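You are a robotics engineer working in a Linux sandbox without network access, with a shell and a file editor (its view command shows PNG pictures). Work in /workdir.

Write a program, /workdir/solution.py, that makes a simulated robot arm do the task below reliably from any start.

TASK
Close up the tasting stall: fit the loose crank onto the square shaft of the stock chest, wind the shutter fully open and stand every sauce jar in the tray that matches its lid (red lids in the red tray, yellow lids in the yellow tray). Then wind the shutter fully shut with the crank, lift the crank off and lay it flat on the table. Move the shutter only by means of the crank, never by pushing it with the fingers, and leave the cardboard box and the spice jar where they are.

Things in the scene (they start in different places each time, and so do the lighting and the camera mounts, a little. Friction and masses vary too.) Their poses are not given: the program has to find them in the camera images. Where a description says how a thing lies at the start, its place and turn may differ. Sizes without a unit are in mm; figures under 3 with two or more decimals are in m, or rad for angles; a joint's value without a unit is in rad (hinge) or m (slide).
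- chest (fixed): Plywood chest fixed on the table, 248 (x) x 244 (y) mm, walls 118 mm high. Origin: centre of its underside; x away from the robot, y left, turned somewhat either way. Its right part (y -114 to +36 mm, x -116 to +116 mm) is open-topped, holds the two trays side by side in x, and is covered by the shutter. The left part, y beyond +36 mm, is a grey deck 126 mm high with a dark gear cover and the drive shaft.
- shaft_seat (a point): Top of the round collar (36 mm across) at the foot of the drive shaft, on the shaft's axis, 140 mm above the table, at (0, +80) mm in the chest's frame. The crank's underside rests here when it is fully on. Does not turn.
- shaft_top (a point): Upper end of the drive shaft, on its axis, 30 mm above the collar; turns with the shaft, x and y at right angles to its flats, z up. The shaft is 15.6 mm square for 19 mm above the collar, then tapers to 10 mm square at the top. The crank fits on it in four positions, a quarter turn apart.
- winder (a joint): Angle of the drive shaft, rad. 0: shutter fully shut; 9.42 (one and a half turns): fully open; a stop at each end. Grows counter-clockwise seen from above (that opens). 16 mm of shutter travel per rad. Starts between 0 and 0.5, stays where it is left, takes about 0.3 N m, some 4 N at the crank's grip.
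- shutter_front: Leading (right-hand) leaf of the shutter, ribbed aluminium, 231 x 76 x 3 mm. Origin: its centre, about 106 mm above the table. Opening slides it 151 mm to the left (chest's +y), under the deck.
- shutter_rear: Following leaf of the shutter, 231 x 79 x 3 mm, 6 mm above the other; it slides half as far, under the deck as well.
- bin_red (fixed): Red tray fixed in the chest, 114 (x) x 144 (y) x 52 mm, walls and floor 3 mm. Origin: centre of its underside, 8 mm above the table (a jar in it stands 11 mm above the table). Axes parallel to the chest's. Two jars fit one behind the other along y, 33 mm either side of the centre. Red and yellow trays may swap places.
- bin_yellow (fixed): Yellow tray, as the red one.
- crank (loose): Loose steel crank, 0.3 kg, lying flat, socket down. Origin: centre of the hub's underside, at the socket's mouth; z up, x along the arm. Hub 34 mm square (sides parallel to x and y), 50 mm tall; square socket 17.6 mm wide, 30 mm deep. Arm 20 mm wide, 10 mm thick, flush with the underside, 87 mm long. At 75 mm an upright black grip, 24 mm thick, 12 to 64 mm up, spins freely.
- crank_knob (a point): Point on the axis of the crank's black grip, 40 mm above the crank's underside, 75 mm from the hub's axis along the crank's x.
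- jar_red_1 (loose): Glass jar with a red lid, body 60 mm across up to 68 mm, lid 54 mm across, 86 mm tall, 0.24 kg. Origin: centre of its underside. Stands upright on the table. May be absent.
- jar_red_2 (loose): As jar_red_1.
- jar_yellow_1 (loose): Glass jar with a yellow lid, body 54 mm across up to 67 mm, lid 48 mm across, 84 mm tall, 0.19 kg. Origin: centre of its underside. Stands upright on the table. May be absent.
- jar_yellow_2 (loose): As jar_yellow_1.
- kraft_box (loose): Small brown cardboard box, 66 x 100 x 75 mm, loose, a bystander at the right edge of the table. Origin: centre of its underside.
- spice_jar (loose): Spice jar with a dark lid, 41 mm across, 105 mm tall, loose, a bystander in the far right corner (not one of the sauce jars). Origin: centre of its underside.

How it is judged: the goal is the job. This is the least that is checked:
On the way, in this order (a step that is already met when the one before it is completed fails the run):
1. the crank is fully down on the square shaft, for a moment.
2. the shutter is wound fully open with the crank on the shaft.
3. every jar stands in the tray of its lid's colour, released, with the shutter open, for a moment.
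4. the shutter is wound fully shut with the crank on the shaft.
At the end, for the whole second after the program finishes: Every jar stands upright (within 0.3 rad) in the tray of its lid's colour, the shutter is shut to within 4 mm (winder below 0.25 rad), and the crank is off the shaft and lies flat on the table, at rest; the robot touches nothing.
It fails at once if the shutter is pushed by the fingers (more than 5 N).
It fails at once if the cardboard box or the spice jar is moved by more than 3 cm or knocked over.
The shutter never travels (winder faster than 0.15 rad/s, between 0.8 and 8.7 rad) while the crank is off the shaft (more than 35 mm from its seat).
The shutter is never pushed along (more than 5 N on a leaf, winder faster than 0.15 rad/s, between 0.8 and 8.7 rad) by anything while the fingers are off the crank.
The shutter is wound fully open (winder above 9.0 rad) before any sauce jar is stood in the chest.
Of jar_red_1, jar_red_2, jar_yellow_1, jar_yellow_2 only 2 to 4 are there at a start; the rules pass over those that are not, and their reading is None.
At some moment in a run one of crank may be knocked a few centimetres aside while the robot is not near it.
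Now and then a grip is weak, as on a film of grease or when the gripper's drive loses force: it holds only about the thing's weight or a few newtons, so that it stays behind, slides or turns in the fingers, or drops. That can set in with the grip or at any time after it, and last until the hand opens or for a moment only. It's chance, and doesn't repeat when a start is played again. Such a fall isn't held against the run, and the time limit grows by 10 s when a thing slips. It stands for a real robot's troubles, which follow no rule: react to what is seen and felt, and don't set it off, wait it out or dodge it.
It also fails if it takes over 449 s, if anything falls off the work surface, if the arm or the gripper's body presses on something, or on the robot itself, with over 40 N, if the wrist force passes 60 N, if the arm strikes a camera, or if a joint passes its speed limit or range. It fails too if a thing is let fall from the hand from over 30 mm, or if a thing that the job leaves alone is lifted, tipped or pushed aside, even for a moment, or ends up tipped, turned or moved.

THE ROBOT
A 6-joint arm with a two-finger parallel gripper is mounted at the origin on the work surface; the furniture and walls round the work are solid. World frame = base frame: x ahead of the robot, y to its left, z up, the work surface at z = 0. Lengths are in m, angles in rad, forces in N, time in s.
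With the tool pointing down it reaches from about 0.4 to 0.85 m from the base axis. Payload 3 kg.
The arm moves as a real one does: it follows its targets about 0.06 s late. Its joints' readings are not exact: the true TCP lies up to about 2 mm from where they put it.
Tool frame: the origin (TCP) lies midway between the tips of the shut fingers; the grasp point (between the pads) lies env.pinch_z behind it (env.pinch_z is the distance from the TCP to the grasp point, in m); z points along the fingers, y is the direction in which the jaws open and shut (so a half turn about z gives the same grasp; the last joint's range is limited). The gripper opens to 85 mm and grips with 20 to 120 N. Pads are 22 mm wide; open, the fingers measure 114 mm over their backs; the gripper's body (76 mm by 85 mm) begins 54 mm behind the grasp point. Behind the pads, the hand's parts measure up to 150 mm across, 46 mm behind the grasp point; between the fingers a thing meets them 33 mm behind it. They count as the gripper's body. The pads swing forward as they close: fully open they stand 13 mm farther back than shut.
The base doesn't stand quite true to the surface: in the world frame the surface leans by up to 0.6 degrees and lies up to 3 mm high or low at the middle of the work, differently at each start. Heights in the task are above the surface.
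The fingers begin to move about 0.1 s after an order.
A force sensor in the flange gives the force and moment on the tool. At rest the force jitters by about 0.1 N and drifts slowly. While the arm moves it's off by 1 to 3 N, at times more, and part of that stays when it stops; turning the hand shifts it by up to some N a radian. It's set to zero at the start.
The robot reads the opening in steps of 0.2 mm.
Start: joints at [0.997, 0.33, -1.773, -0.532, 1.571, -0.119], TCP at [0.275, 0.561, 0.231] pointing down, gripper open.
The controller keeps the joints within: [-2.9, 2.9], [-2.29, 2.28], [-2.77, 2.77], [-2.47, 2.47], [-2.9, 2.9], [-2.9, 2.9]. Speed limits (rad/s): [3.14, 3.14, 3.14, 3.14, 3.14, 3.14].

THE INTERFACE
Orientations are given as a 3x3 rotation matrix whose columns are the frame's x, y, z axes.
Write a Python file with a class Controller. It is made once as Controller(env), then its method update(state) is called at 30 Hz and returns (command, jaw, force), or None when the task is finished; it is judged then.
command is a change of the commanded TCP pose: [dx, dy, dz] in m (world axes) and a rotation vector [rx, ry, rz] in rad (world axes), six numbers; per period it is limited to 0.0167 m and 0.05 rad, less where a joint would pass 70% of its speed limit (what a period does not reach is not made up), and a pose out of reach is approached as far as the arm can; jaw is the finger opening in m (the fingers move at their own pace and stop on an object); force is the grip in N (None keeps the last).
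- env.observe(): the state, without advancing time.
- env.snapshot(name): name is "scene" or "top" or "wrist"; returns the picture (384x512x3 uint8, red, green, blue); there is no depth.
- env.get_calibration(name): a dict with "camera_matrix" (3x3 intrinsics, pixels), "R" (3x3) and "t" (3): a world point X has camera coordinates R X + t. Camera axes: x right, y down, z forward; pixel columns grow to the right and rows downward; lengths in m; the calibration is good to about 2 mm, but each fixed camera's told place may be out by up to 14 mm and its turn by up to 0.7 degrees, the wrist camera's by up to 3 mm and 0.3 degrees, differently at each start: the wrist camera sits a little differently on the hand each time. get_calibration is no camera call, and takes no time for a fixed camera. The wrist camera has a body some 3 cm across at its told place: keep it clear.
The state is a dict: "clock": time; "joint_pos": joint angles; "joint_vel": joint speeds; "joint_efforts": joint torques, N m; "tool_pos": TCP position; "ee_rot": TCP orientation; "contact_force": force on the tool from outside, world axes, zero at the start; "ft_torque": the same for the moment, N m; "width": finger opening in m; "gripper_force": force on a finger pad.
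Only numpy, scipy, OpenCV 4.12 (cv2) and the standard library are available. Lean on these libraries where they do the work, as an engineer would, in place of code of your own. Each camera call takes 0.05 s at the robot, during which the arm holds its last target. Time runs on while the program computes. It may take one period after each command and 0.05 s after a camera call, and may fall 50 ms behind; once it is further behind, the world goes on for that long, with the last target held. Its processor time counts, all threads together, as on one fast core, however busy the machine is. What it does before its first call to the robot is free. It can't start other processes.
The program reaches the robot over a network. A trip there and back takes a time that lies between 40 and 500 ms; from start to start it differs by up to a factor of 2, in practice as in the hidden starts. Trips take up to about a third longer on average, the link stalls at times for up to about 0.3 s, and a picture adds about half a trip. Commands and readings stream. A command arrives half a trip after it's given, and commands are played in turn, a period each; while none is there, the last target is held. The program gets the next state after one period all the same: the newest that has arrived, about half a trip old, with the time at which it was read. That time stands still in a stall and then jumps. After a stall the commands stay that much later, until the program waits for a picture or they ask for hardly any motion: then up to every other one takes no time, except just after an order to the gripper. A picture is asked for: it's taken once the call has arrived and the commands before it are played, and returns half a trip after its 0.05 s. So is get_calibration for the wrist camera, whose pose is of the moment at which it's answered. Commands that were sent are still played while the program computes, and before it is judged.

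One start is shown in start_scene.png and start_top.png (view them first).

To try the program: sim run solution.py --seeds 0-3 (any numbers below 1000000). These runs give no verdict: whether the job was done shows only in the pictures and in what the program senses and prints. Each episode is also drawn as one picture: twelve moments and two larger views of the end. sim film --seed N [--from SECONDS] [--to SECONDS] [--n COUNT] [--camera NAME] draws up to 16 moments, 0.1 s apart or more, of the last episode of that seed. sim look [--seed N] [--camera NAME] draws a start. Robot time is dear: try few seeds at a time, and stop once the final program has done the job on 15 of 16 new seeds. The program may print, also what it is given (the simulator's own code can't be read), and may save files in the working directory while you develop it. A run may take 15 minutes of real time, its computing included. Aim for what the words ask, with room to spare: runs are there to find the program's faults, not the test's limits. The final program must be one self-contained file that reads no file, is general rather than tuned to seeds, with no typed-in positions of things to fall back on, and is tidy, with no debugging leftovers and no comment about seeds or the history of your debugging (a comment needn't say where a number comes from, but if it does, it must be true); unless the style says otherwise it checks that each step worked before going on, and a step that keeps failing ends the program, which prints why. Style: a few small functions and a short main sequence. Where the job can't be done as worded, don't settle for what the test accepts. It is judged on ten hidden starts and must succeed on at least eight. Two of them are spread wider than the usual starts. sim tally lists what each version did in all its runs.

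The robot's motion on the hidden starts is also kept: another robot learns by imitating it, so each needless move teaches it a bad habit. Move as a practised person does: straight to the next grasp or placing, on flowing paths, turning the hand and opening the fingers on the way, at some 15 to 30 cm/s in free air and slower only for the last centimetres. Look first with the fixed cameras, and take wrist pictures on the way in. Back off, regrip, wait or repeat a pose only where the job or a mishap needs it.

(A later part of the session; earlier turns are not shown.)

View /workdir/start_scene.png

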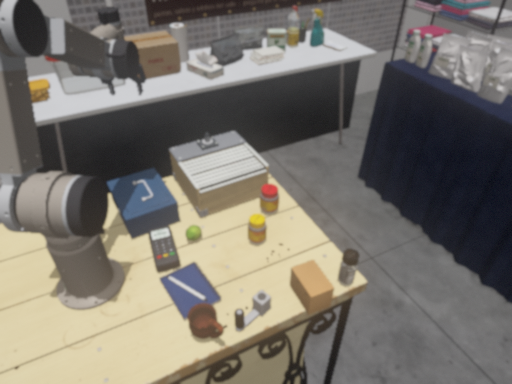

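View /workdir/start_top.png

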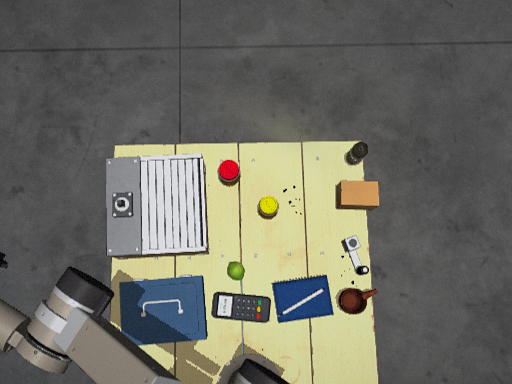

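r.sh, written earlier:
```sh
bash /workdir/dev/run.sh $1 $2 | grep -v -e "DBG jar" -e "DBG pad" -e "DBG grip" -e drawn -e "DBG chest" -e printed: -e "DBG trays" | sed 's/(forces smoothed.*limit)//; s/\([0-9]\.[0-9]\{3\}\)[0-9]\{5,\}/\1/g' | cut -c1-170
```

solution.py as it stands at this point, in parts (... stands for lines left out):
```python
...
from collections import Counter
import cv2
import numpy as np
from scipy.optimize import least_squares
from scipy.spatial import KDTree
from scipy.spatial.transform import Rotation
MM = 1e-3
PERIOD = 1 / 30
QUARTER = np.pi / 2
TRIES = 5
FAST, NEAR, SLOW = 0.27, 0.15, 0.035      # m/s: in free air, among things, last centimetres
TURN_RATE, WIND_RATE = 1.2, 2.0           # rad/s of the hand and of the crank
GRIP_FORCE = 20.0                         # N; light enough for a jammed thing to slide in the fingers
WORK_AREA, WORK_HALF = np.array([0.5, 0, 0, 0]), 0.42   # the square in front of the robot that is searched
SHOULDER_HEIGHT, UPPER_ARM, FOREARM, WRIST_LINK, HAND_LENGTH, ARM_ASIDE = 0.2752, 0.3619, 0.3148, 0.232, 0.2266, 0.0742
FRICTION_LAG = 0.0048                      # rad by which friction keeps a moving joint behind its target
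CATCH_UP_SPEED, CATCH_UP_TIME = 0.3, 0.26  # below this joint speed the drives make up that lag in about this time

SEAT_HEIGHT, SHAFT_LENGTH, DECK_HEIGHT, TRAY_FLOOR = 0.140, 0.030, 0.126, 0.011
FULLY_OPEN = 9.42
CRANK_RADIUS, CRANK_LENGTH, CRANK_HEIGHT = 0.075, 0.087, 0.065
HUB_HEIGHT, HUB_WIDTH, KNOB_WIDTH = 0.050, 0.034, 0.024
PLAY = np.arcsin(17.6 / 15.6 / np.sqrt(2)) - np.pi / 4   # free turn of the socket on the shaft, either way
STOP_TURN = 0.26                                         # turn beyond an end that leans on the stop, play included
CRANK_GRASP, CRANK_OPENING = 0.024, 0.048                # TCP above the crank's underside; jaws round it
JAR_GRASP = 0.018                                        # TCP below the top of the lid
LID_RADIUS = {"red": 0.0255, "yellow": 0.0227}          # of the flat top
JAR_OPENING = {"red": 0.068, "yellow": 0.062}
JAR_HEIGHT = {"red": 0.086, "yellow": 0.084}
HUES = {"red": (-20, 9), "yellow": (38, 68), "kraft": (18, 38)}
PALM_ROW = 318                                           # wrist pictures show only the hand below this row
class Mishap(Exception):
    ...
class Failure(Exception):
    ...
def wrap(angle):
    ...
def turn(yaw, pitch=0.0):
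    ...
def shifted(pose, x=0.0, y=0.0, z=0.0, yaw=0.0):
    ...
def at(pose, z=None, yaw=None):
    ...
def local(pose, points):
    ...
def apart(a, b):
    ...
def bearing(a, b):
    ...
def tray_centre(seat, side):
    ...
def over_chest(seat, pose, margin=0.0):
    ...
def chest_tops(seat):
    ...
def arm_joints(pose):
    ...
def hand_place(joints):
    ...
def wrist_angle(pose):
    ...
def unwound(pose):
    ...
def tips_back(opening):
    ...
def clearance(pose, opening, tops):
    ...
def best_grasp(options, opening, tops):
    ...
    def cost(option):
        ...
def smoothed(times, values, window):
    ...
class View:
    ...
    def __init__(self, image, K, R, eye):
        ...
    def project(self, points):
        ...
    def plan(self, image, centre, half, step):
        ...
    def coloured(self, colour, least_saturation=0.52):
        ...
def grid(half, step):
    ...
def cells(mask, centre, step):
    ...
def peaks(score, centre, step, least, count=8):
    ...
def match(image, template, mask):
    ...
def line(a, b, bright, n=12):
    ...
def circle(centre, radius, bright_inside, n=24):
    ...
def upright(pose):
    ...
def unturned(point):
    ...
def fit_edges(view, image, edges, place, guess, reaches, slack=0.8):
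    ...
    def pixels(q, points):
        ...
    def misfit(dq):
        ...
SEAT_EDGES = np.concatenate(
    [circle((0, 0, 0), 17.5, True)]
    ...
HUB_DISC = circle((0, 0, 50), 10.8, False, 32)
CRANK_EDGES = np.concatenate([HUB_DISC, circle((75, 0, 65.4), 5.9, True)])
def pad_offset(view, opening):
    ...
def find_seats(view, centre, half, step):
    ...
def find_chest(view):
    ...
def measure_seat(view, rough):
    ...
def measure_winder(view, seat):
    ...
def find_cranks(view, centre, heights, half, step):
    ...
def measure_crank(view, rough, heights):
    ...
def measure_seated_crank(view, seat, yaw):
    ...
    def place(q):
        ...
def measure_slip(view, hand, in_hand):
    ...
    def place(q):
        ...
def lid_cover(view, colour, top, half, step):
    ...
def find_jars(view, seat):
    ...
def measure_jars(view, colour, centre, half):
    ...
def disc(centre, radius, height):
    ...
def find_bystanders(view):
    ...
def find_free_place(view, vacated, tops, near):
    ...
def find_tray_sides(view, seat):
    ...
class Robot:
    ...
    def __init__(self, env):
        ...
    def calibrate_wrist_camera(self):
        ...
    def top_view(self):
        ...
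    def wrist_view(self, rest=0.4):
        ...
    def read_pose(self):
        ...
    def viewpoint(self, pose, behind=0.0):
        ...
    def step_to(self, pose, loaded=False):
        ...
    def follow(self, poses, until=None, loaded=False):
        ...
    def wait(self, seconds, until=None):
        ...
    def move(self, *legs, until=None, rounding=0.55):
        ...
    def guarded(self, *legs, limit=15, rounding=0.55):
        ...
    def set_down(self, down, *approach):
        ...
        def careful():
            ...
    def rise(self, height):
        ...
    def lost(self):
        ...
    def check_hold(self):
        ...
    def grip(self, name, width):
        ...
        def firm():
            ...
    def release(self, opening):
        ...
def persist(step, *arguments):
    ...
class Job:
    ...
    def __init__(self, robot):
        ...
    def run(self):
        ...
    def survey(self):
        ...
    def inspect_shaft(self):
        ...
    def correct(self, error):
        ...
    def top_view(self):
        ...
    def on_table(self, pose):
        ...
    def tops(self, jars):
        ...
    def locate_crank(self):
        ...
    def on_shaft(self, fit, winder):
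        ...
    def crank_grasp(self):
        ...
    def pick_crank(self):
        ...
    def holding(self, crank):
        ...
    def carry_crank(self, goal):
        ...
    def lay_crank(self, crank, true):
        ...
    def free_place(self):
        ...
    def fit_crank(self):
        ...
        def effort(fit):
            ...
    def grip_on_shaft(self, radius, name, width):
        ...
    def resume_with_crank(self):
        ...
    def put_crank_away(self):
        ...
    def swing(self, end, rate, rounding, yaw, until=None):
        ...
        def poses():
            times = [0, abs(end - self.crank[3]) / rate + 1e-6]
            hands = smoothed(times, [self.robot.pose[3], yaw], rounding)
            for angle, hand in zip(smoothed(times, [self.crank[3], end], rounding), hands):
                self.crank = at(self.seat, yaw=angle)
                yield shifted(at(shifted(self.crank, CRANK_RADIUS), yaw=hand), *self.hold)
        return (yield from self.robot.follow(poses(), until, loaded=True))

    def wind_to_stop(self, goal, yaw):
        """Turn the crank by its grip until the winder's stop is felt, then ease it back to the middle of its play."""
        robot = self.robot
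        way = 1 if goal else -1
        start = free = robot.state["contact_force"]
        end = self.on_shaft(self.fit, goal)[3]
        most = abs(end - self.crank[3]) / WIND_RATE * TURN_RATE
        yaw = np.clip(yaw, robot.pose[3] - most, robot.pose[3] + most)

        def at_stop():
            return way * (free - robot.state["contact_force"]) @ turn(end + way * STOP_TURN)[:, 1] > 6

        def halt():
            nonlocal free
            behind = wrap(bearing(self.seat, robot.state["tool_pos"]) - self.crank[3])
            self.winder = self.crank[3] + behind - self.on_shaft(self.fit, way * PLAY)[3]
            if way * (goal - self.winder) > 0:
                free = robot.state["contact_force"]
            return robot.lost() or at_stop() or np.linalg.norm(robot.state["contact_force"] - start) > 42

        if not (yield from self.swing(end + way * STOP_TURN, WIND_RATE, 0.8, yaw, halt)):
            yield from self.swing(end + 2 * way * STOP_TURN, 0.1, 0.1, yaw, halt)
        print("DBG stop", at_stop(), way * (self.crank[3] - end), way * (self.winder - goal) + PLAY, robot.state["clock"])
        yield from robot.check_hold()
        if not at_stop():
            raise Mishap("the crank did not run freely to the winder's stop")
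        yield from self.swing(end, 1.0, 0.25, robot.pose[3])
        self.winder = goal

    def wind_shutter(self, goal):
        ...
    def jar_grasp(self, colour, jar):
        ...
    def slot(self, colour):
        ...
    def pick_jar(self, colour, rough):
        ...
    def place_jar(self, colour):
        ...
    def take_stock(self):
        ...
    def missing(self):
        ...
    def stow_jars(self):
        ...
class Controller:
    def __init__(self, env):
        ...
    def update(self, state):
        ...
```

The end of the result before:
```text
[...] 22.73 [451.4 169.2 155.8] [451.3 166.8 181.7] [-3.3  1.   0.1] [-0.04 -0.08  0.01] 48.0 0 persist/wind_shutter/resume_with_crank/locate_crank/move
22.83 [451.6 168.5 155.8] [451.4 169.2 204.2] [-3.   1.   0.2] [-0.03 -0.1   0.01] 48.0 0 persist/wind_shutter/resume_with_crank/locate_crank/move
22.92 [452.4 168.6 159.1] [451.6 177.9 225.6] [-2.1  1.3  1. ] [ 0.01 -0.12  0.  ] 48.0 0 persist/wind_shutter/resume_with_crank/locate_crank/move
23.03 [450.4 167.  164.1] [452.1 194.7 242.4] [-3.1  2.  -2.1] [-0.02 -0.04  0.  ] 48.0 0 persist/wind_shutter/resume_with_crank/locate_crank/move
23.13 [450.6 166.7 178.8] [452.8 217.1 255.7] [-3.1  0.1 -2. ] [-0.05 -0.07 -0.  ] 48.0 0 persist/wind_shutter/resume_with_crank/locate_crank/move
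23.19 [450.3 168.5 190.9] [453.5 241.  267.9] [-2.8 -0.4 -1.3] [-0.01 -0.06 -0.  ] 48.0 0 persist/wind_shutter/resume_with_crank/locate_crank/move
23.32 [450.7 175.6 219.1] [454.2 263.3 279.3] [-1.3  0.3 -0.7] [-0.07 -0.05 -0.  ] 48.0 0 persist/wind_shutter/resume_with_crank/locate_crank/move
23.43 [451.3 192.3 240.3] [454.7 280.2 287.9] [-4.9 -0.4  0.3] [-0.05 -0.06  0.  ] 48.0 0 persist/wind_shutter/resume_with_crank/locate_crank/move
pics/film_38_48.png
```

```bash
cd /workdir && grep -A4 "LOG 463486" dev/all.txt; grep "DBG pad" dev/all.txt | tail -16; cat dev/lib.py; cp dev/m2.png dev/m3.png; dev/x "windplot([463486,487755,587675])"
```

View /workdir/dev/m3.png

View /workdir/dev/m.png

```text
    LOG 463486
    DBG seat [0.48   0.23   0.14   0.0584] [0.4714 0.2428 0.135  0.0549] 0.9027777777777778
    DBG winder 0.1800000000000005
    DBG crank [ 0.4514 -0.1052  0.     -2.1815] [ 0.4524 -0.1049 -0.002  -2.1619] 1.0
    DBG clearance 0.00028154583818875215
    DBG pad [ 0.0001  0.0002 -0.0015] 1.0
    DBG pad [0.0007 0.0001 0.0022] 0.9791666666666666
    DBG pad [0.0023 0.0008 0.001 ] 0.9791666666666666
    DBG pad [0.0007 0.0001 0.0022] 0.9791666666666666
    DBG pad [0.0023 0.0008 0.001 ] 0.9791666666666666
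    DBG pad [ 0.0001  0.001  -0.0024] 1.0
    DBG pad [ 0.0001 -0.0007 -0.0009] 1.0
    DBG pad [ 0.0001  0.001  -0.0024] 1.0
    DBG pad [ 0.0001 -0.0007 -0.0009] 1.0
    DBG pad [-0.0007 -0.001  -0.0011] 0.9791666666666666
    DBG pad [-0.0003  0.0012 -0.0009] 1.0
    DBG pad [-0.0016 -0.0018  0.0013] 1.0
    DBG pad [-0.0024  0.0009  0.0005] 1.0
    DBG pad [-0.0014  0.0008 -0.0005] 1.0
    DBG pad [ 0.0005 -0.0026 -0.0019] 1.0
    DBG pad [ 0.0026 -0.0018  0.0007] 1.0
import sys,pickle,glob,time,os
sys.path.insert(0,'/workdir');sys.dont_write_bytecode=True
from solution import *
np.set_printoptions(precision=4,suppress=True,linewidth=220)
def load(n):
    L,V=[],[]
    with open(n if '/' in str(n) else f'/workdir/dev/logs/{n}.pkl','rb') as f:
        while True:
            try: a,b=pickle.load(f);L+=a;V+=b
            except EOFError: return L,V
def tops():
    D=[pickle.load(open(f,'rb'))['top'] for f in sorted(glob.glob('dev/starts/*'))]
    D+=[(cv2.imread(f'pics/look_{i}.png')[...,::-1],D[0][1]) for i in range(11,51)]
    return [View(im,c['camera_matrix'],c['R'],-c['R'].T@c['t']) for im,c in D]
def sheet(ims,n=4,f='dev/m.png'):
    ims=[np.uint8(np.clip(i,0,255)) for i in ims];ims+= [ims[0]*0]*(-len(ims)%n)
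    cv2.imwrite(f,np.vstack([np.hstack(ims[i:i+n]) for i in range(0,len(ims),n)])[...,::-1])
def dump(L,a,b,k=3):
    for s,p,j,n in L[::k]:
        if a<=s['clock']<=b: print('%.2f'%s['clock'],(s['tool_pos']*1e3).round(1),(p[:3]*1e3).round(1),s['contact_force'].round(1),s['ft_torque'].round(2),'%.1f %.0f'%(s['width']*1e3,s['gripper_force']),n[4:].replace('/follow',''))
def ik(P):
    P=np.atleast_2d(P);rr=np.hypot(P[:,0],P[:,1]);q1=np.arctan2(P[:,1],P[:,0])-np.arcsin(.07419/rr);r=np.sqrt(rr**2-.07419**2)-.232;z=P[:,2]-.0486
    a,b=.3619,.3148;e=np.arccos((r*r+z*z-a*a-b*b)/(2*a*b));q2=np.arctan2(r,z)-np.arctan2(b*np.sin(e),a+b*np.cos(e))
    return np.c_[q1,q2,-e,np.pi/2-q2-e,q1*0+np.pi/2,q1-P[:,3]]
def plot(t,rows,f='dev/m.png',W=1800,H=200):
    out=[]
    for name,ys in rows:
        im=np.full((H,W,3),255,np.uint8);ys=np.atleast_2d(ys);lo,hi=ys.min(),ys.max()+1e-9
        X=(t-t[0])/(t[-1]-t[0])*(W-1);Y=lambda y:(H-5-(y-lo)/(hi-lo)*(H-10))
        for s in range(int(t[0])+1,int(t[-1])+1):
            x=int((s-t[0])/(t[-1]-t[0])*(W-1));cv2.line(im,(x,0),(x,H),(230,230,230));cv2.putText(im,str(s),(x,H-3),0,.35,(0,0,0))
        cv2.line(im,(0,int(Y(0))),(W,int(Y(0))),(180,180,180));im[-1]=0
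        for y,c in zip(ys,[(0,0,255),(0,160,0),(255,0,0),(0,0,0)]): cv2.polylines(im,[np.c_[X,Y(y)].astype(np.int32)],False,c,1,cv2.LINE_AA)
        cv2.putText(im,'%s [%.3g, %.3g]'%(name,lo,hi),(5,14),0,.5,(0,0,0));out.append(im)
    cv2.imwrite(f,np.vstack(out))
def overview(n,a=0,b=1e9):
    L,V=load(n);L=[l for l in L if a<=l[0]['clock']<=b];g=lambda k:np.array([l[0][k] for l in L])
    plot(g('clock'),[('F',g('contact_force').T),('M',g('ft_torque').T),('w,gf',[g('width')*1e3,g('gripper_force')]),('pos',g('tool_pos').T),('tilt',g('ee_rot')[:,:2,2].T*1e3)],H=220)
def pics(n,a=2,f='dev/m2.png'):
    sheet([v[0] for v in load(n)[1][a:]],4,f)
def winding(n,k=5):
    L,V=load(n);w=[i for i,l in enumerate(L) if '/wind' in l[3]];C=np.array([L[i][1] for i in w[:150]])
    c=least_squares(lambda c:apart(C[:,:2],c)-.075,C[:,:2].mean(0)).x
    for i in w[::k]:
        s=L[i][0];d=s['tool_pos']-np.r_[c,C[0,2]];a=np.arctan2(d[1],d[0]);R=turn(a);E=s['ee_rot']
        print('%.2f a %.2f hand %.2f r %.1f z %.1f'%(s['clock'],a%6.283,wrap(np.arctan2(E[1,0],E[0,0])-a),np.hypot(*d[:2])*1e3-75,d[2]*1e3),'F',(s['contact_force']@R).round(0),'M',((s['ft_torque']+np.cross([0,0,.17],s['contact_force']))@R).round(1),'tilt',(E[:,2]@R*1e3)[:2].round(0),'%.1f %.0f'%(s['width']*1e3,s['gripper_force']),np.sign(s['joint_vel'][:4].round(2)))
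def windplot(ns):
    rows=[]
    for n in ns:
        L,V=load(n);w=np.array([i for i,l in enumerate(L) if 'wind_to_stop' in l[3]])
        for seg in np.split(w,np.nonzero(np.diff(w)>1)[0]+1):
            if len(seg)<120: continue
            C=np.array([L[i][1] for i in seg]);S=[L[i][0] for i in seg]
            u=lambda y:np.c_[np.cos(y),np.sin(y)]
            c=least_squares(lambda c:np.r_[apart(C[:,:2]-c[2]*u(C[:,3]),c[:2])-.075,c[2]*.01],np.r_[C[:,:2].mean(0),0]).x
            g=lambda k:np.array([s[k] for s in S]);E=g('ee_rot');d=g('tool_pos')[:,:2]-c[:2]-c[2]*u(np.arctan2(E[:,1,0],E[:,0,0]));r=np.hypot(*d.T)
            F=g('contact_force')-L[seg[0]-30][0]['contact_force'];t=g('clock');tt=np.arange(200)/30;I=lambda y:np.interp(tt,t-t[0],y)
            rows.append(('%s red r*10 (mm), green Fr, blue w1*50, black w3*50'%n,[I((r-.075)*1e4),I(np.sum(F[:,:2]*d,1)/r),I(g('joint_vel')[:,0]*50),I(g('joint_vel')[:,2]*50)]))
    plot(tt,rows,H=190)
```

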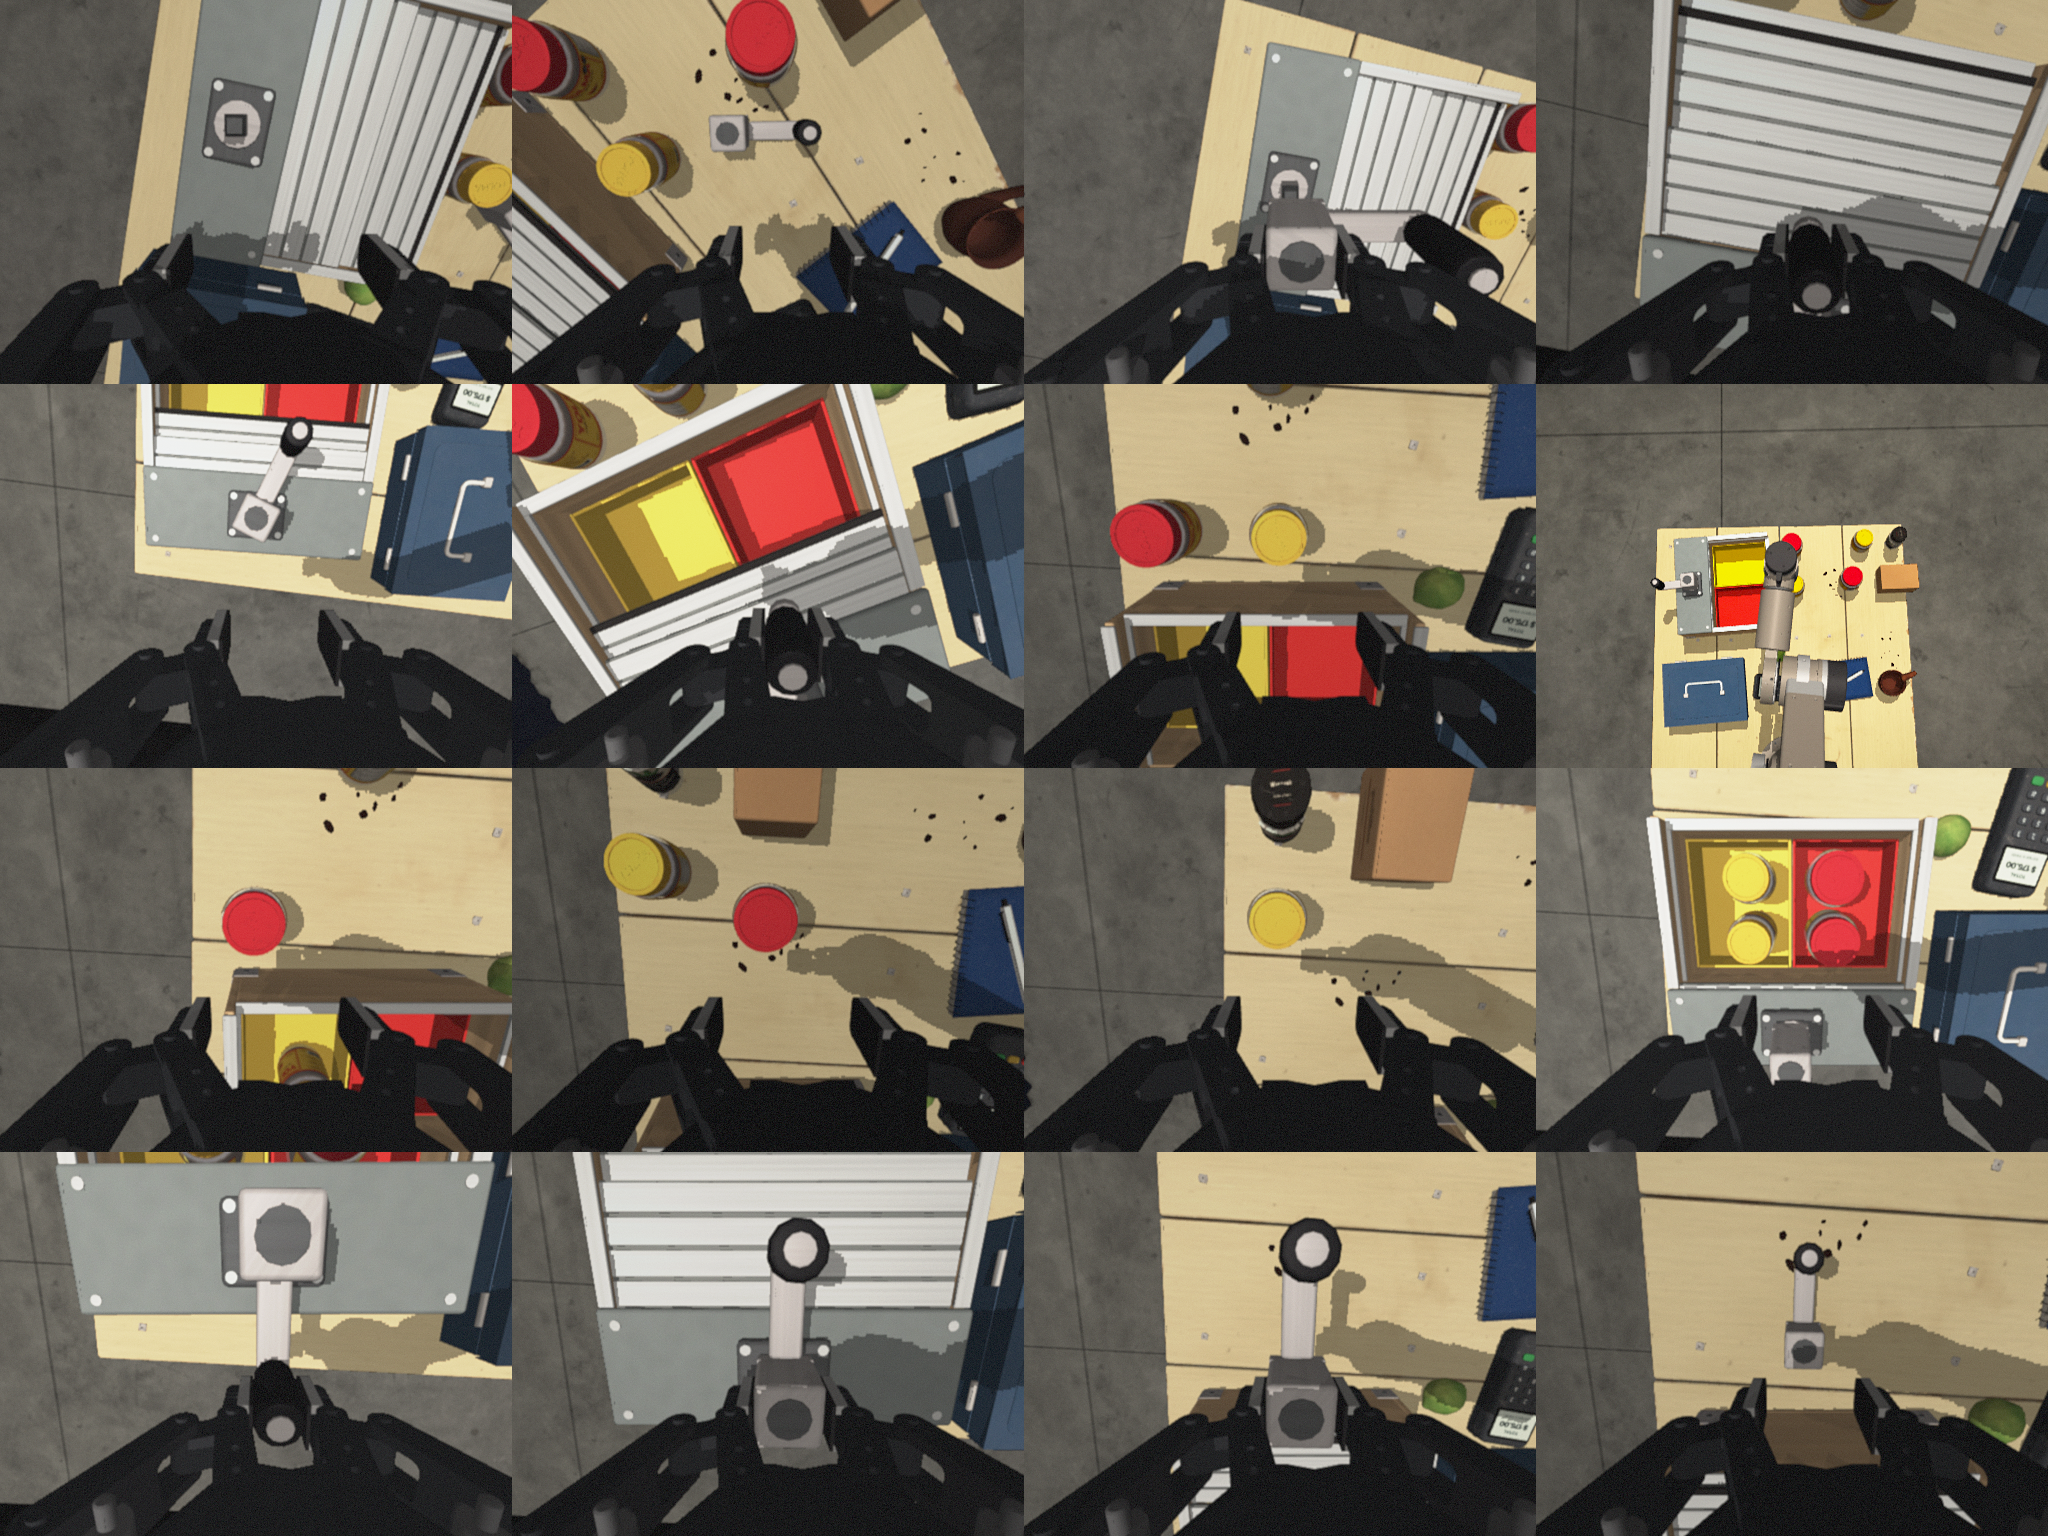

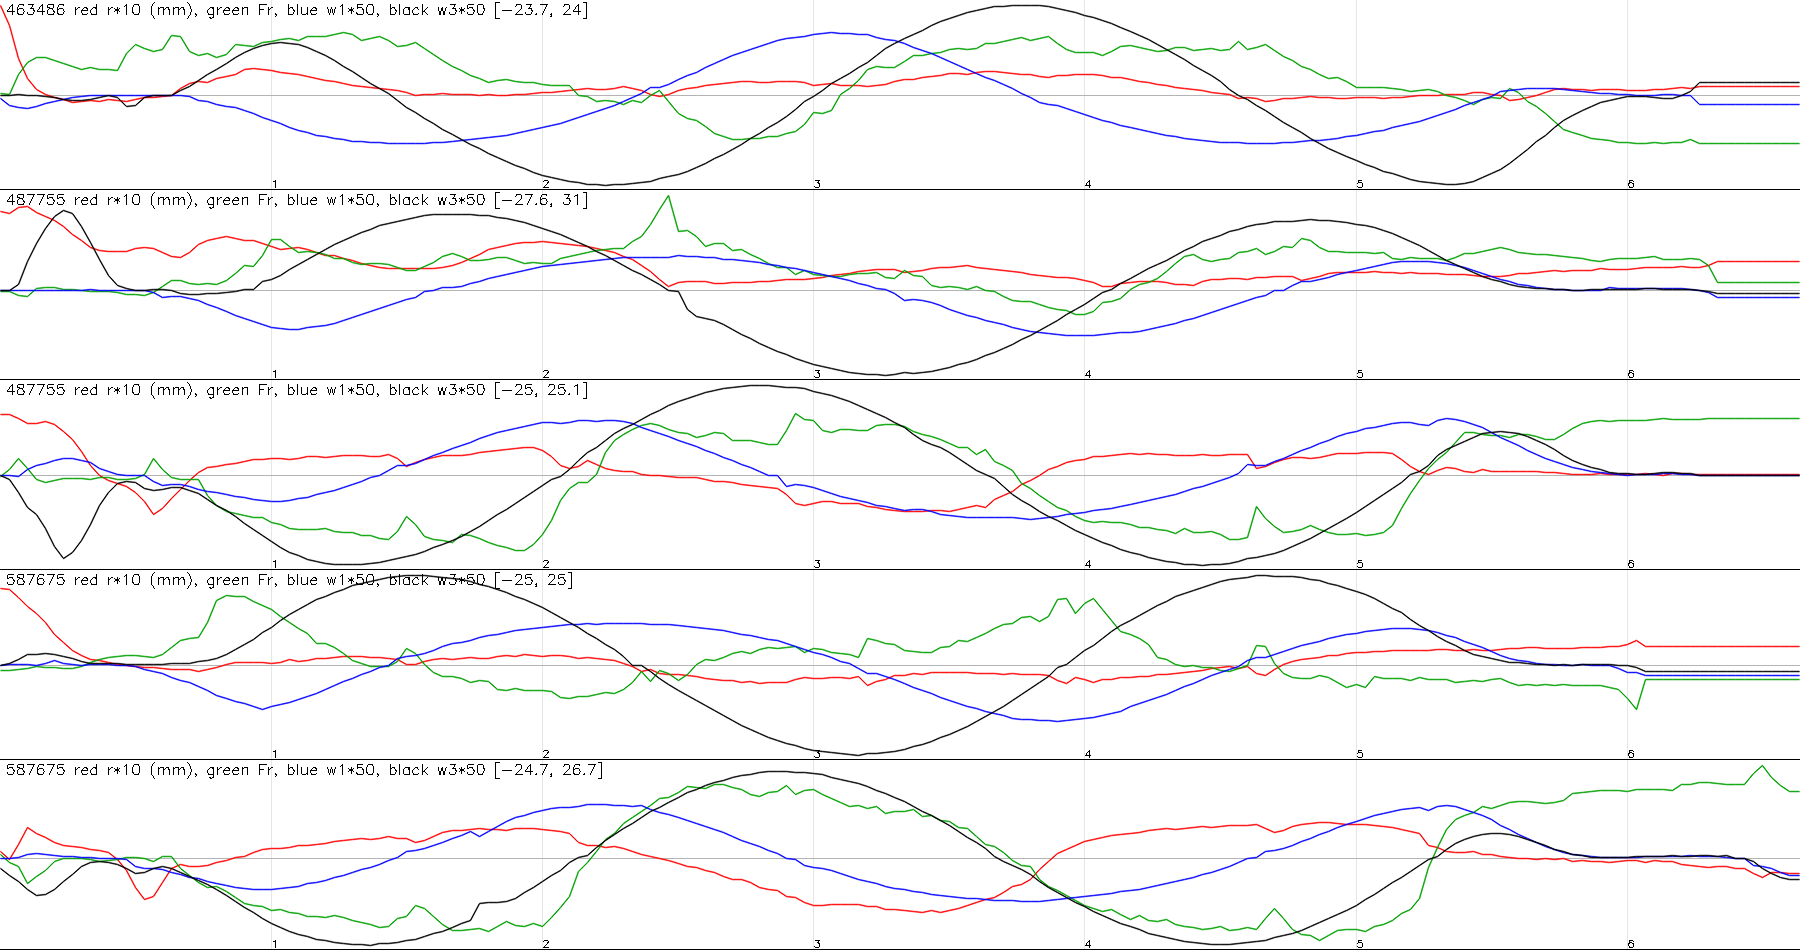

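```bash
cd /workdir && dev/x "
for n in (463486,487755,587675):
    L,V=load(n);w=np.array([i for i,l in enumerate(L) if 'wind_to_stop' in l[3]])
    fr=np.zeros(4);F=[];q0=arm_joints(L[0][1])
    for l in L:
        q=arm_joints(l[1]);fr=np.clip(fr+8*(q-q0),-FRICTION_LAG,FRICTION_LAG);q0=q;F.append(fr/FRICTION_LAG)
    for seg in np.split(w,np.nonzero(np.diff(w)>1)[0]+1):
        print(n)
        for i in list(range(seg[0]-30,seg[0]+20,10))+list(seg[20::14]):
            s=L[i][0];print('  %.2f'%s['clock'],F[i].round(1),s['joint_efforts'][:4].round(1),s['joint_vel'][:4].round(2),s['contact_force'].round(0))
" | head -90
```

```text
463486
  17.17 [-1.  1. -1. -1.] [-15.2   0.9   3.8 -14.1] [ 0.    0.29 -0.15 -0.43] [-3.  0. -1.]
  17.50 [-1.  1. -1. -1.] [ -9.7  -1.    2.8 -13.3] [ 0.    0.   -0.   -0.01] [-3.  0.  0.]
  18.37 [-1.   0.6 -0.8 -0.4] [ -5.5   1.    1.6 -13.2] [ 0. -0.  0.  0.] [-3. -0.  0.]
  18.69 [-1.  -0.1  1.   1. ] [ -4.8  -9.    2.8 -10.9] [ 0. -0. -0.  0.] [-3.  0.  0.]
  19.02 [1. 1. 1. 1.] [-13.9 -45.1  30.1   2. ] [-0.01  0.    0.    0.01] [-2. -2. -1.]
  19.33 [1. 1. 1. 1.] [20.9  1.3 37.5  1.9] [0.01 0.1  0.14 0.04] [-4. -4. -2.]
  19.83 [1. 1. 1. 1.] [21.6 -3.1 37.5  2.4] [0.18 0.26 0.4  0.14] [-3. -4. -0.]
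  20.30 [ 1. -1. -1. -1.] [19.8 -8.6 37.6  0.8] [0.26 0.04 0.05 0.02] [-10.  -7.   6.]
  20.76 [ 0.6 -1.  -1.  -1. ] [ 27.4 -72.6   6.7 -17.1] [ 0.17 -0.2  -0.33 -0.13] [ -7. -21.  -3.]
  21.23 [-1. -1. -1. -1.] [ -9.9 -65.1  -0.4 -13.7] [-0.04 -0.33 -0.47 -0.15] [ 7. -7. -5.]
  21.68 [-1.  1.  1.  1.] [-18.1 -51.4  -0.9 -12. ] [-0.29 -0.22 -0.25 -0.04] [ 4.  4. -0.]
463486
  26.32 [-1.  1. -1. -1.] [-15.1   6.5   3.3 -14.3] [-0.    0.34 -0.18 -0.52] [-3.  2. -0.]
  26.63 [-1.  1. -1. -1.] [-13.4   2.7   2.4 -13.2] [-0.    0.01 -0.   -0.01] [-4.  2. -0.]
  27.51 [-1.   0.1 -0.6  0.4] [-12.8   3.5   4.6 -12.2] [0. 0. 0. 0.] [-4.  1.  1.]
  27.82 [-0.9 -1.   0.9  1. ] [-11.9  -3.8   6.9 -10.2] [-0.  0. -0. -0.] [-4.  1.  1.]
  28.19 [-1.  1.  1.  1.] [ -3.1 -53.9  35.    1.3] [ 0.   -0.01  0.    0.  ] [-2.  4. -4.]
  28.51 [0.3 1.  1.  1. ] [-15.4   5.1  38.3   1. ] [-0.03  0.08  0.09  0.02] [-6. -2. -2.]
  28.99 [1. 1. 1. 1.] [20.2  2.9 38.9  2.1] [0.05 0.33 0.48 0.15] [-6. -6. -1.]
  29.43 [ 1.  -0.4 -1.   0.1] [19.1 -6.5 39.2  1.3] [0.22 0.2  0.32 0.12] [-6. -4. -1.]
  29.91 [ 1. -1. -1. -1.] [ 20.8 -65.7   3.2 -15.3] [ 0.24 -0.06 -0.08 -0.  ] [-6. -8.  5.]
  30.38 [ 1. -1. -1. -1.] [ 27.6 -67.7   5.4 -15.5] [ 0.1  -0.21 -0.33 -0.12] [  2. -20.  -3.]
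  30.82 [-1.  1.  1.  1.] [ 30.6 -63.    1.2 -12.1] [-0.   -0.01 -0.01 -0.01] [ 19. -14.  -8.]
463486
  70.00 [ 1.  1. -1. -1.] [ 15.1  -7.    5.7 -13.7] [-0.    0.21 -0.1  -0.32] [-5.  2. -1.]
  70.36 [ 1.  1. -1. -1.] [  9.4  -5.8   3.5 -13.3] [ 0. -0. -0. -0.] [-3.  1. -1.]
  71.19 [ 0.5 -0.7 -0.6  1. ] [ -4.3  -5.9   3.7 -12.7] [ 0. -0.  0.  0.] [-3.  1. -0.]
  71.52 [-0.6 -1.  -0.4  0.5] [-18.6 -54.9   5.4  -5.1] [-0.01  0.   -0.    0.  ] [-4.  3.  0.]
  71.85 [-1.  1.  1.  1.] [-18.8 -60.4   1.6 -11.9] [ 0.   -0.   -0.02 -0.02] [-5. 10.  2.]
  72.19 [-1.  1.  1.  1.] [-25.2   3.9  26.4  -3.6] [-0.    0.03  0.03  0.  ] [-5. 17. 17.]
  72.66 [-1. -1. -1. -1.] [-25.6  -1.2  27.4   6.2] [-0.2   0.15  0.25  0.1 ] [ 0. 18. 11.]
  73.13 [-1. -1. -1. -1.] [-17.8 -61.9  -6.2  -9.2] [-0.25 -0.1  -0.16 -0.05] [ 5.  6. 12.]
  73.60 [ 1. -1. -1. -1.] [-16.7 -59.9  -5.7 -10.6] [-0.14 -0.3  -0.45 -0.15] [ 1.  4. 11.]
  74.07 [ 1.   0.3  0.5 -0.8] [ 14.9 -52.   -4.5 -10.3] [ 0.11 -0.3  -0.39 -0.09] [1. 7. 4.]
  74.53 [1. 1. 1. 1.] [20.5 15.6 22.6 -8.9] [ 0.33  0.01  0.   -0.01] [ 0. -1.  7.]
  74.99 [-1.  1.  1.  1.] [12.  14.1 35.3  4. ] [0.2  0.31 0.4  0.09] [-17.   4.  16.]
  75.45 [-1.  1.  1.  1.] [-25.9   4.9  32.2   4.9] [-0.07  0.29  0.45  0.16] [-12.  13.  11.]
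  75.93 [-1. -1. -1. -1.] [-22.6  -3.1  26.3   6. ] [-0.24  0.09  0.15  0.06] [-0. 13. 11.]
  76.40 [-1. -1. -1. -1.] [-17.4 -61.5  -6.1  -9.8] [-0.24 -0.16 -0.27 -0.09] [ 1.  7. 13.]
  76.87 [ 1. -1. -1. -1.] [-16.7 -58.3  -5.2 -10.7] [-0.08 -0.32 -0.47 -0.14] [-1.  5.  8.]
  77.33 [ 0.6 -0.   0.2 -0.7] [ 14.1 -49.3  -4.8  -9. ] [ 0.03 -0.08 -0.1  -0.03] [11. 10.  1.]
  77.78 [-1.  1.  1.  1.] [-19.5   6.9  27.7   5. ] [-0.05  0.07  0.07  0.  ] [ 9. 12.  1.]
487755
  19.02 [ 1.  1. -1. -1.] [ 15.2   3.6   3.5 -14.3] [ 0.    0.31 -0.17 -0.48] [ 0. -1. -0.]
  19.38 [ 1.  1. -1. -1.] [ 15.9   0.2   2.7 -13.3] [-0.    0.01 -0.   -0.  ] [ 0. -1.  1.]
  20.40 [ 1. -1.  1.  1.] [ 18.5   1.2   2.3 -13.2] [ 0.  0. -0. -0.] [ 1. -1.  2.]
  20.74 [ 1. -1.  1.  1.] [ 19.4  -0.8   3.8 -12.3] [0. 0. 0. 0.] [ 1. -1.  2.]
  21.08 [-1.  -1.  -1.  -0.5] [ 11.7 -49.7  29.4   1.2] [0.   0.   0.29 0.53] [ 1. -2.  6.]
  21.43 [-1.  1.  1.  1.] [-17.6 -53.9   0.6  -0.3] [-0.04 -0.01 -0.03  0.  ] [-3. -1.  9.]
  21.88 [-0.4  1.   1.   1. ] [-17.2  10.2  36.6   3.2] [-0.25  0.15  0.2   0.04] [-11.  -8.  17.]
  22.34 [1. 1. 1. 1.] [10.4  8.  32.6  5.5] [-0.    0.34  0.49  0.14] [ -1. -11.  22.]
  22.78 [ 1.  -0.3 -1.   0.1] [24.1 -2.6 31.3  5.6] [0.16 0.24 0.38 0.1 ] [ 6. -9. 15.]
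  23.27 [ 1. -1. -1. -1.] [ 19.9 -65.  -13.   -8.2] [ 0.22 -0.   -0.12 -0.16] [21.  3. 14.]
  23.74 [-1. -1. -1. -1.] [ 13.5 -64.7  -7.8  -8.9] [ 0.11 -0.27 -0.48 -0.26] [ 5.  4. 18.]
  24.19 [-1. -1. -1. -1.] [-20.7 -59.3  -5.1 -10.1] [-0.09 -0.33 -0.53 -0.22] [ 2.  1. 11.]
  24.67 [-1.  1.  1.  1.] [-19.2 -48.7  -3.8  -8.8] [-0.29 -0.12 -0.17 -0.07] [6. 2. 8.]
  25.13 [1. 1. 1. 1.] [-15.6  10.7  34.4   4.7] [-0.19  0.23  0.28  0.04] [ -9. -10.  16.]
  25.62 [1. 1. 1. 1.] [25.1  4.1 32.3  5. ] [0.07 0.32 0.45 0.08] [ -1. -17.  15.]
  26.08 [1. 1. 1. 1.] [23.  -3.4 26.   6.4] [ 0.17  0.14  0.19 -0.  ] [  9. -10.  16.]
  26.54 [1. 1. 1. 1.] [26.4 -2.5 23.8  2.4] [-0.  0.  0. -0.] [ 12. -16.  19.]
  27.00 [-1. -1. -1. -1.] [ 16.2 -10.4  20.    3. ] [-0. -0.  0.  0.] [ 12. -18.  18.]
487755
  50.45 [ 1.  1. -1. -1.] [ 15.1 -14.7   5.9 -13.3] [ 0.    0.13 -0.08 -0.22] [ 2. -2. -0.]
  50.79 [ 1.  1. -1. -1.] [ 14.4 -13.6   5.  -13.3] [ 0.  0. -0.  0.] [ 1. -2.  1.]
  51.75 [ 1.  -1.  -0.3  1. ] [ 12.8 -15.5   5.7 -12.3] [ 0. -0.  0. -0.] [ 1. -3.  1.]
  52.08 [ 0.9 -1.   0.9  1. ] [ 12.8 -24.    4.3 -12.2] [ 0.  0.  0. -0.] [ 1. -2.  1.]
  52.42 [-1. -1. -1. -1.] [ 14.5 -70.    5.4 -10.9] [ 0.07 -0.01 -0.27 -0.55] [ 0. -2.  2.]
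  52.73 [-1. -1. -1. -1.] [-16.1 -72.    3.6 -13.2] [-0.05 -0.03 -0.07 -0.07] [ 1. -1.  2.]
  53.22 [ 1. -1. -1. -1.] [-25.9 -74.9   2.7 -16. ] [-0.12 -0.27 -0.47 -0.21] [-7. 11. -4.]
  53.67 [ 1. -1. -1. -1.] [ 10.1 -66.3  -1.  -14. ] [ 0.1  -0.27 -0.42 -0.15] [ 8. 16. -8.]
  54.14 [1. 1. 1. 1.] [ 18.9 -42.4  12.8  -6.1] [ 0.29  0.   -0.01  0.  ] [11. -1. -8.]
  54.61 [-1.  1.  1.  1.] [12.1  4.  39.8  1.8] [0.18 0.26 0.42 0.17] [-11.  -1.   6.]
  55.08 [-1.  1.  1.  1.] [-27.1  -4.4  36.5   2.9] [-0.07  0.28  0.46  0.19] [-7. 12.  1.]
  55.54 [-1. -1. -1. -1.] [-23.7 -12.5  33.    3.3] [-0.22  0.1   0.16  0.05] [ 6.  9. -1.]
  55.99 [-1. -1. -1. -1.] [-22.1 -76.9   4.6 -15.8] [-0.23 -0.13 -0.26 -0.13] [-8.  3. -1.]
  56.48 [ 1. -1. -1. -1.] [-26.4 -72.7   1.8 -15.5] [-0.08 -0.29 -0.5  -0.22] [-3. 14. -4.]
  56.96 [1. 1. 1. 1.] [ 13.5 -62.8  -1.2 -13.4] [ 0.18 -0.22 -0.32 -0.09] [11. 11. -8.]
  57.42 [1. 1. 1. 1.] [19.1  3.5 36.7  0.6] [0.31 0.06 0.15 0.16] [-3. -8.  3.]
  57.88 [1. 1. 1. 1.] [12.9 -1.1 37.7  0.4] [0.05 0.06 0.09 0.05] [-14.  -8.   7.]
  58.34 [-1. -1. -1. -1.] [11.1 -5.1 36.5 -0.5] [-0. -0. -0.  0.] [-19. -11.  10.]
587675
  16.04 [-1. -1. -1. -1.] [-15.5 -55.7   2.3 -13.6] [-0.03 -0.2  -0.39 -0.19] [-2.  1.  0.]
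  16.38 [-1. -1. -1. -1.] [-15.3 -52.9   2.5 -13.3] [-0. -0. -0. -0.] [ 0.  0. -1.]
  17.16 [-0.7 -1.   0.8  1. ] [-13.6 -49.7   3.7 -13.5] [ 0.  0.  0. -0.] [ 0.  0. -0.]
  17.47 [ 0.9 -1.   1.   1. ] [ -7.3 -49.2  27.8  -3.1] [-0. -0. -0. -0.] [ 0.  0. -0.]
  17.84 [-1.   0.1  1.   1. ] [ 15.6 -55.2  37.1   0.7] [ 0.   -0.    0.01  0.01] [-3. -1. -4.]
  18.18 [-1.  1.  1.  1.] [-17.7 -11.8  40.   -0.4] [-0.1   0.    0.01  0.  ] [-8. -3. -2.]
  18.63 [1. 1. 1. 1.] [-14.3   4.2  41.3   1. ] [-0.16  0.26  0.36  0.1 ] [-7. -4.  1.]
  19.09 [1. 1. 1. 1.] [15.8 -3.1 41.   1.5] [0.1  0.31 0.49 0.18] [-6.  1. -1.]
Exception ignored on flushing sys.stdout:
BrokenPipeError: [Errno 32] Broken pipe
```

```bash
cd /workdir && dev/x "
edit(('''                yield shifted(at(shifted(self.crank, CRANK_RADIUS), yaw=hand), *self.hold)
''','''                yield shifted(at(shifted(self.crank, CRANK_RADIUS), yaw=hand), *self.hold) + np.r_[self.give, 0]
'''),
('''    def wind_to_stop(self, goal, yaw):''','''    def give_way(self, force):
        \"\"\"Shift the hand's circle a little with whatever force does not serve to turn the crank.\"\"\"
        axes = turn(bearing(self.seat, self.robot.state[\"tool_pos\"]))
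        strain = force @ axes - np.clip(force @ axes, -4, 4)
        self.give = np.clip(self.give + axes @ (strain * GIVE_RATE) * PERIOD, -MOST_GIVE, MOST_GIVE)

    def wind_to_stop(self, goal, yaw):'''),
('''            nonlocal free
''','''            nonlocal free
            self.give_way(robot.state[\"contact_force\"] - start)
'''),
('''        yaw = np.clip(yaw, robot.pose[3] - most, robot.pose[3] + most)
''','''        yaw = np.clip(yaw, robot.pose[3] - most, robot.pose[3] + most)
        self.give = np.zeros(3)
'''),
('''CRANK_GRASP, CRANK_OPENING =''','''GIVE_RATE = np.array([0.14, 0, 0.06]) * MM               # m/s per N in winding: outwards, along the circle, upwards
MOST_GIVE = np.array([6, 6, 2]) * MM
CRANK_GRASP, CRANK_OPENING ='''),
('robot.state[\"clock\"])\n        yield from robot.check_hold()','robot.state[\"clock\"], self.give)\n        yield from robot.check_hold()'))
"; bash dev/r.sh 48-48;  bash dev/r.sh 14-15; cat >> dev/lib.py <<'E'
def peaksby(n):
    import itertools
    L,V=load(n);out=[]
    for k,g in itertools.groupby(range(len(L)),key=lambda i:'/'.join(L[max(i-12,0)][3].split('/')[2:4])):
        g=list(g);F=np.array([np.linalg.norm(L[i][0]['contact_force']) for i in g])
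        if F.max()>14: out.append('%s@%.0f max %.0f mean %.0f'%(k.split('/')[-1],L[g[F.argmax()]][0]['clock'],F.max(),F.mean()))
    print(n,'; '.join(out))
E
dev/x "
for n in (463486,487755,587675): peaksby(n)"
```

```text
seed 48: ran (90.03 s, 0.25 s of it while the program computed)
  peaks : {'wrist_N': 33.72, 'joint_speed': 0.41}
    LOG 463486
    DBG seat [0.48   0.23   0.14   0.0584] [0.4714 0.2428 0.1351 0.0555] 0.916
    DBG winder 0.180
    DBG crank [ 0.4514 -0.1052  0.     -2.1815] [ 0.4524 -0.1049 -0.0021 -2.1632] 1.0
    DBG clearance 0.000
    DBG held -1.570 [-0.0004 -0.0008 -0.003 ] 1.0
    DBG seated 24 0.003 [-0.0121] 1.0
    DBG stop True 0.266 0.227 24.5167 [ 0.0021 -0.0047  0.0001]
    Mishap: the jar slipped from the fingers.
    The jar is not as it was in the fingers: setting it down by touch.
    DBG seated 56 0.005 [ 0.0839  0.0012 -0.0001 -0.0012] 1.0
    DBG stop True 0.269 0.228 78.1333 [0.0008 0.0018 0.0016]
    DBG seated 56 -0.008 [ 0.0131 -0.0013 -0.0001 -0.0002] 1.0
    DBG held 0.0 [ 0.0008  0.0015 -0.0281] 0.964
    DBG crank [ 0.5023 -0.0375 -0.0027 -1.5153] [ 0.5024 -0.0376 -0.0031 -1.527 ] 0.982
    The stall is closed up.
1 run
seed 14: ran (86.23 s, 0.18 s of it while the program computed)
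  peaks : {'wrist_N': 25.48, 'joint_speed': 0.39}
    LOG 587675
    DBG seat [0.498  0.278  0.14   0.1267] [0.5017 0.2646 0.1378 0.1057] 0.9875
    DBG winder 0.360
    DBG crank [ 0.4437 -0.1894  0.     -2.5244] [ 0.4405 -0.1874  0.0005 -2.5115] 1.0
    DBG clearance 0.002
    DBG held 3.141 [-0.0025 -0.0014  0.0082] 1.0
    DBG seated 56 -0.005 [ 0.0055  0.0022  0.0004 -0.0003] 1.0
    DBG stop True 0.276 0.250 23.15 [-0.0011 -0.0002 -0.0001]
    The jar is not as it was in the fingers: setting it down by touch.
    The jar is not as it was in the fingers: setting it down by touch.
    DBG seated 24 0.000 [0.1152] 1.0
    DBG stop True 0.260 0.212 74.4833 [-0.0013  0.0028 -0.0004]
    DBG seated 32 -0.080 [0.1127] 1.0
    DBG held -3.141 [0.0001 0.0014 0.0154] 1.0
    DBG crank [ 0.5458 -0.0515 -0.0004 -3.0359] [ 0.5478 -0.0513  0.0011 -3.0324] 1.0
    The stall is closed up.
seed 15: ran (80.94 s, 0.28 s of it while the program computed)
  peaks : {'wrist_N': 31.95, 'joint_speed': 0.43}
    LOG 487755
    DBG seat [ 0.514   0.286   0.14   -0.1489] [ 0.5133  0.2788  0.1381 -0.1393] 0.977
    DBG winder 0.460
    DBG crank [ 0.4673 -0.1932  0.      2.7261] [ 0.4685 -0.1927 -0.005   2.719 ] 1.0
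    DBG clearance 0.019
    DBG held 1.570 [-0.0014 -0.0001  0.0026] 0.96875
    DBG seated 56 -0.004 [ 0.1021  0.0014  0.0004 -0.0004] 1.0
    DBG stop True 0.289 0.243 26.1667 [ 0.0012 -0.0003  0.002 ]
    Mishap: the jar slipped from the fingers.
    Mishap: the jar slipped from the fingers.
    DBG seated 24 0.002 [0.127] 1.0
    DBG stop True 0.269 0.205 68.1167 [-0.0007  0.0021 -0.0003]
    DBG seated 32 -0.061 [0.1307] 1.0
    DBG held -3.141 [0.0004 0.0016 0.02  ] 1.0
    DBG crank [ 0.5176 -0.0439 -0.004  -3.2809] [ 0.5187 -0.043  -0.0021  3.011 ] 0.982
    The stall is closed up.
2 run
463486 fit_crank@10 max 15 mean 4; wind_to_stop@22 max 35 mean 13; place_jar@49 max 35 mean 6; wind_to_stop@73 max 23 mean 13
487755 wind_to_stop@23 max 37 mean 17; pick_jar@52 max 14 mean 5; wind_to_stop@69 max 29 mean 11
587675 wind_to_stop@18 max 24 mean 8; pick_jar@37 max 15 mean 2; place_jar@43 max 25 mean 3; place_jar@54 max 24 mean 3; wind_to_stop@75 max 25 mean 11
```

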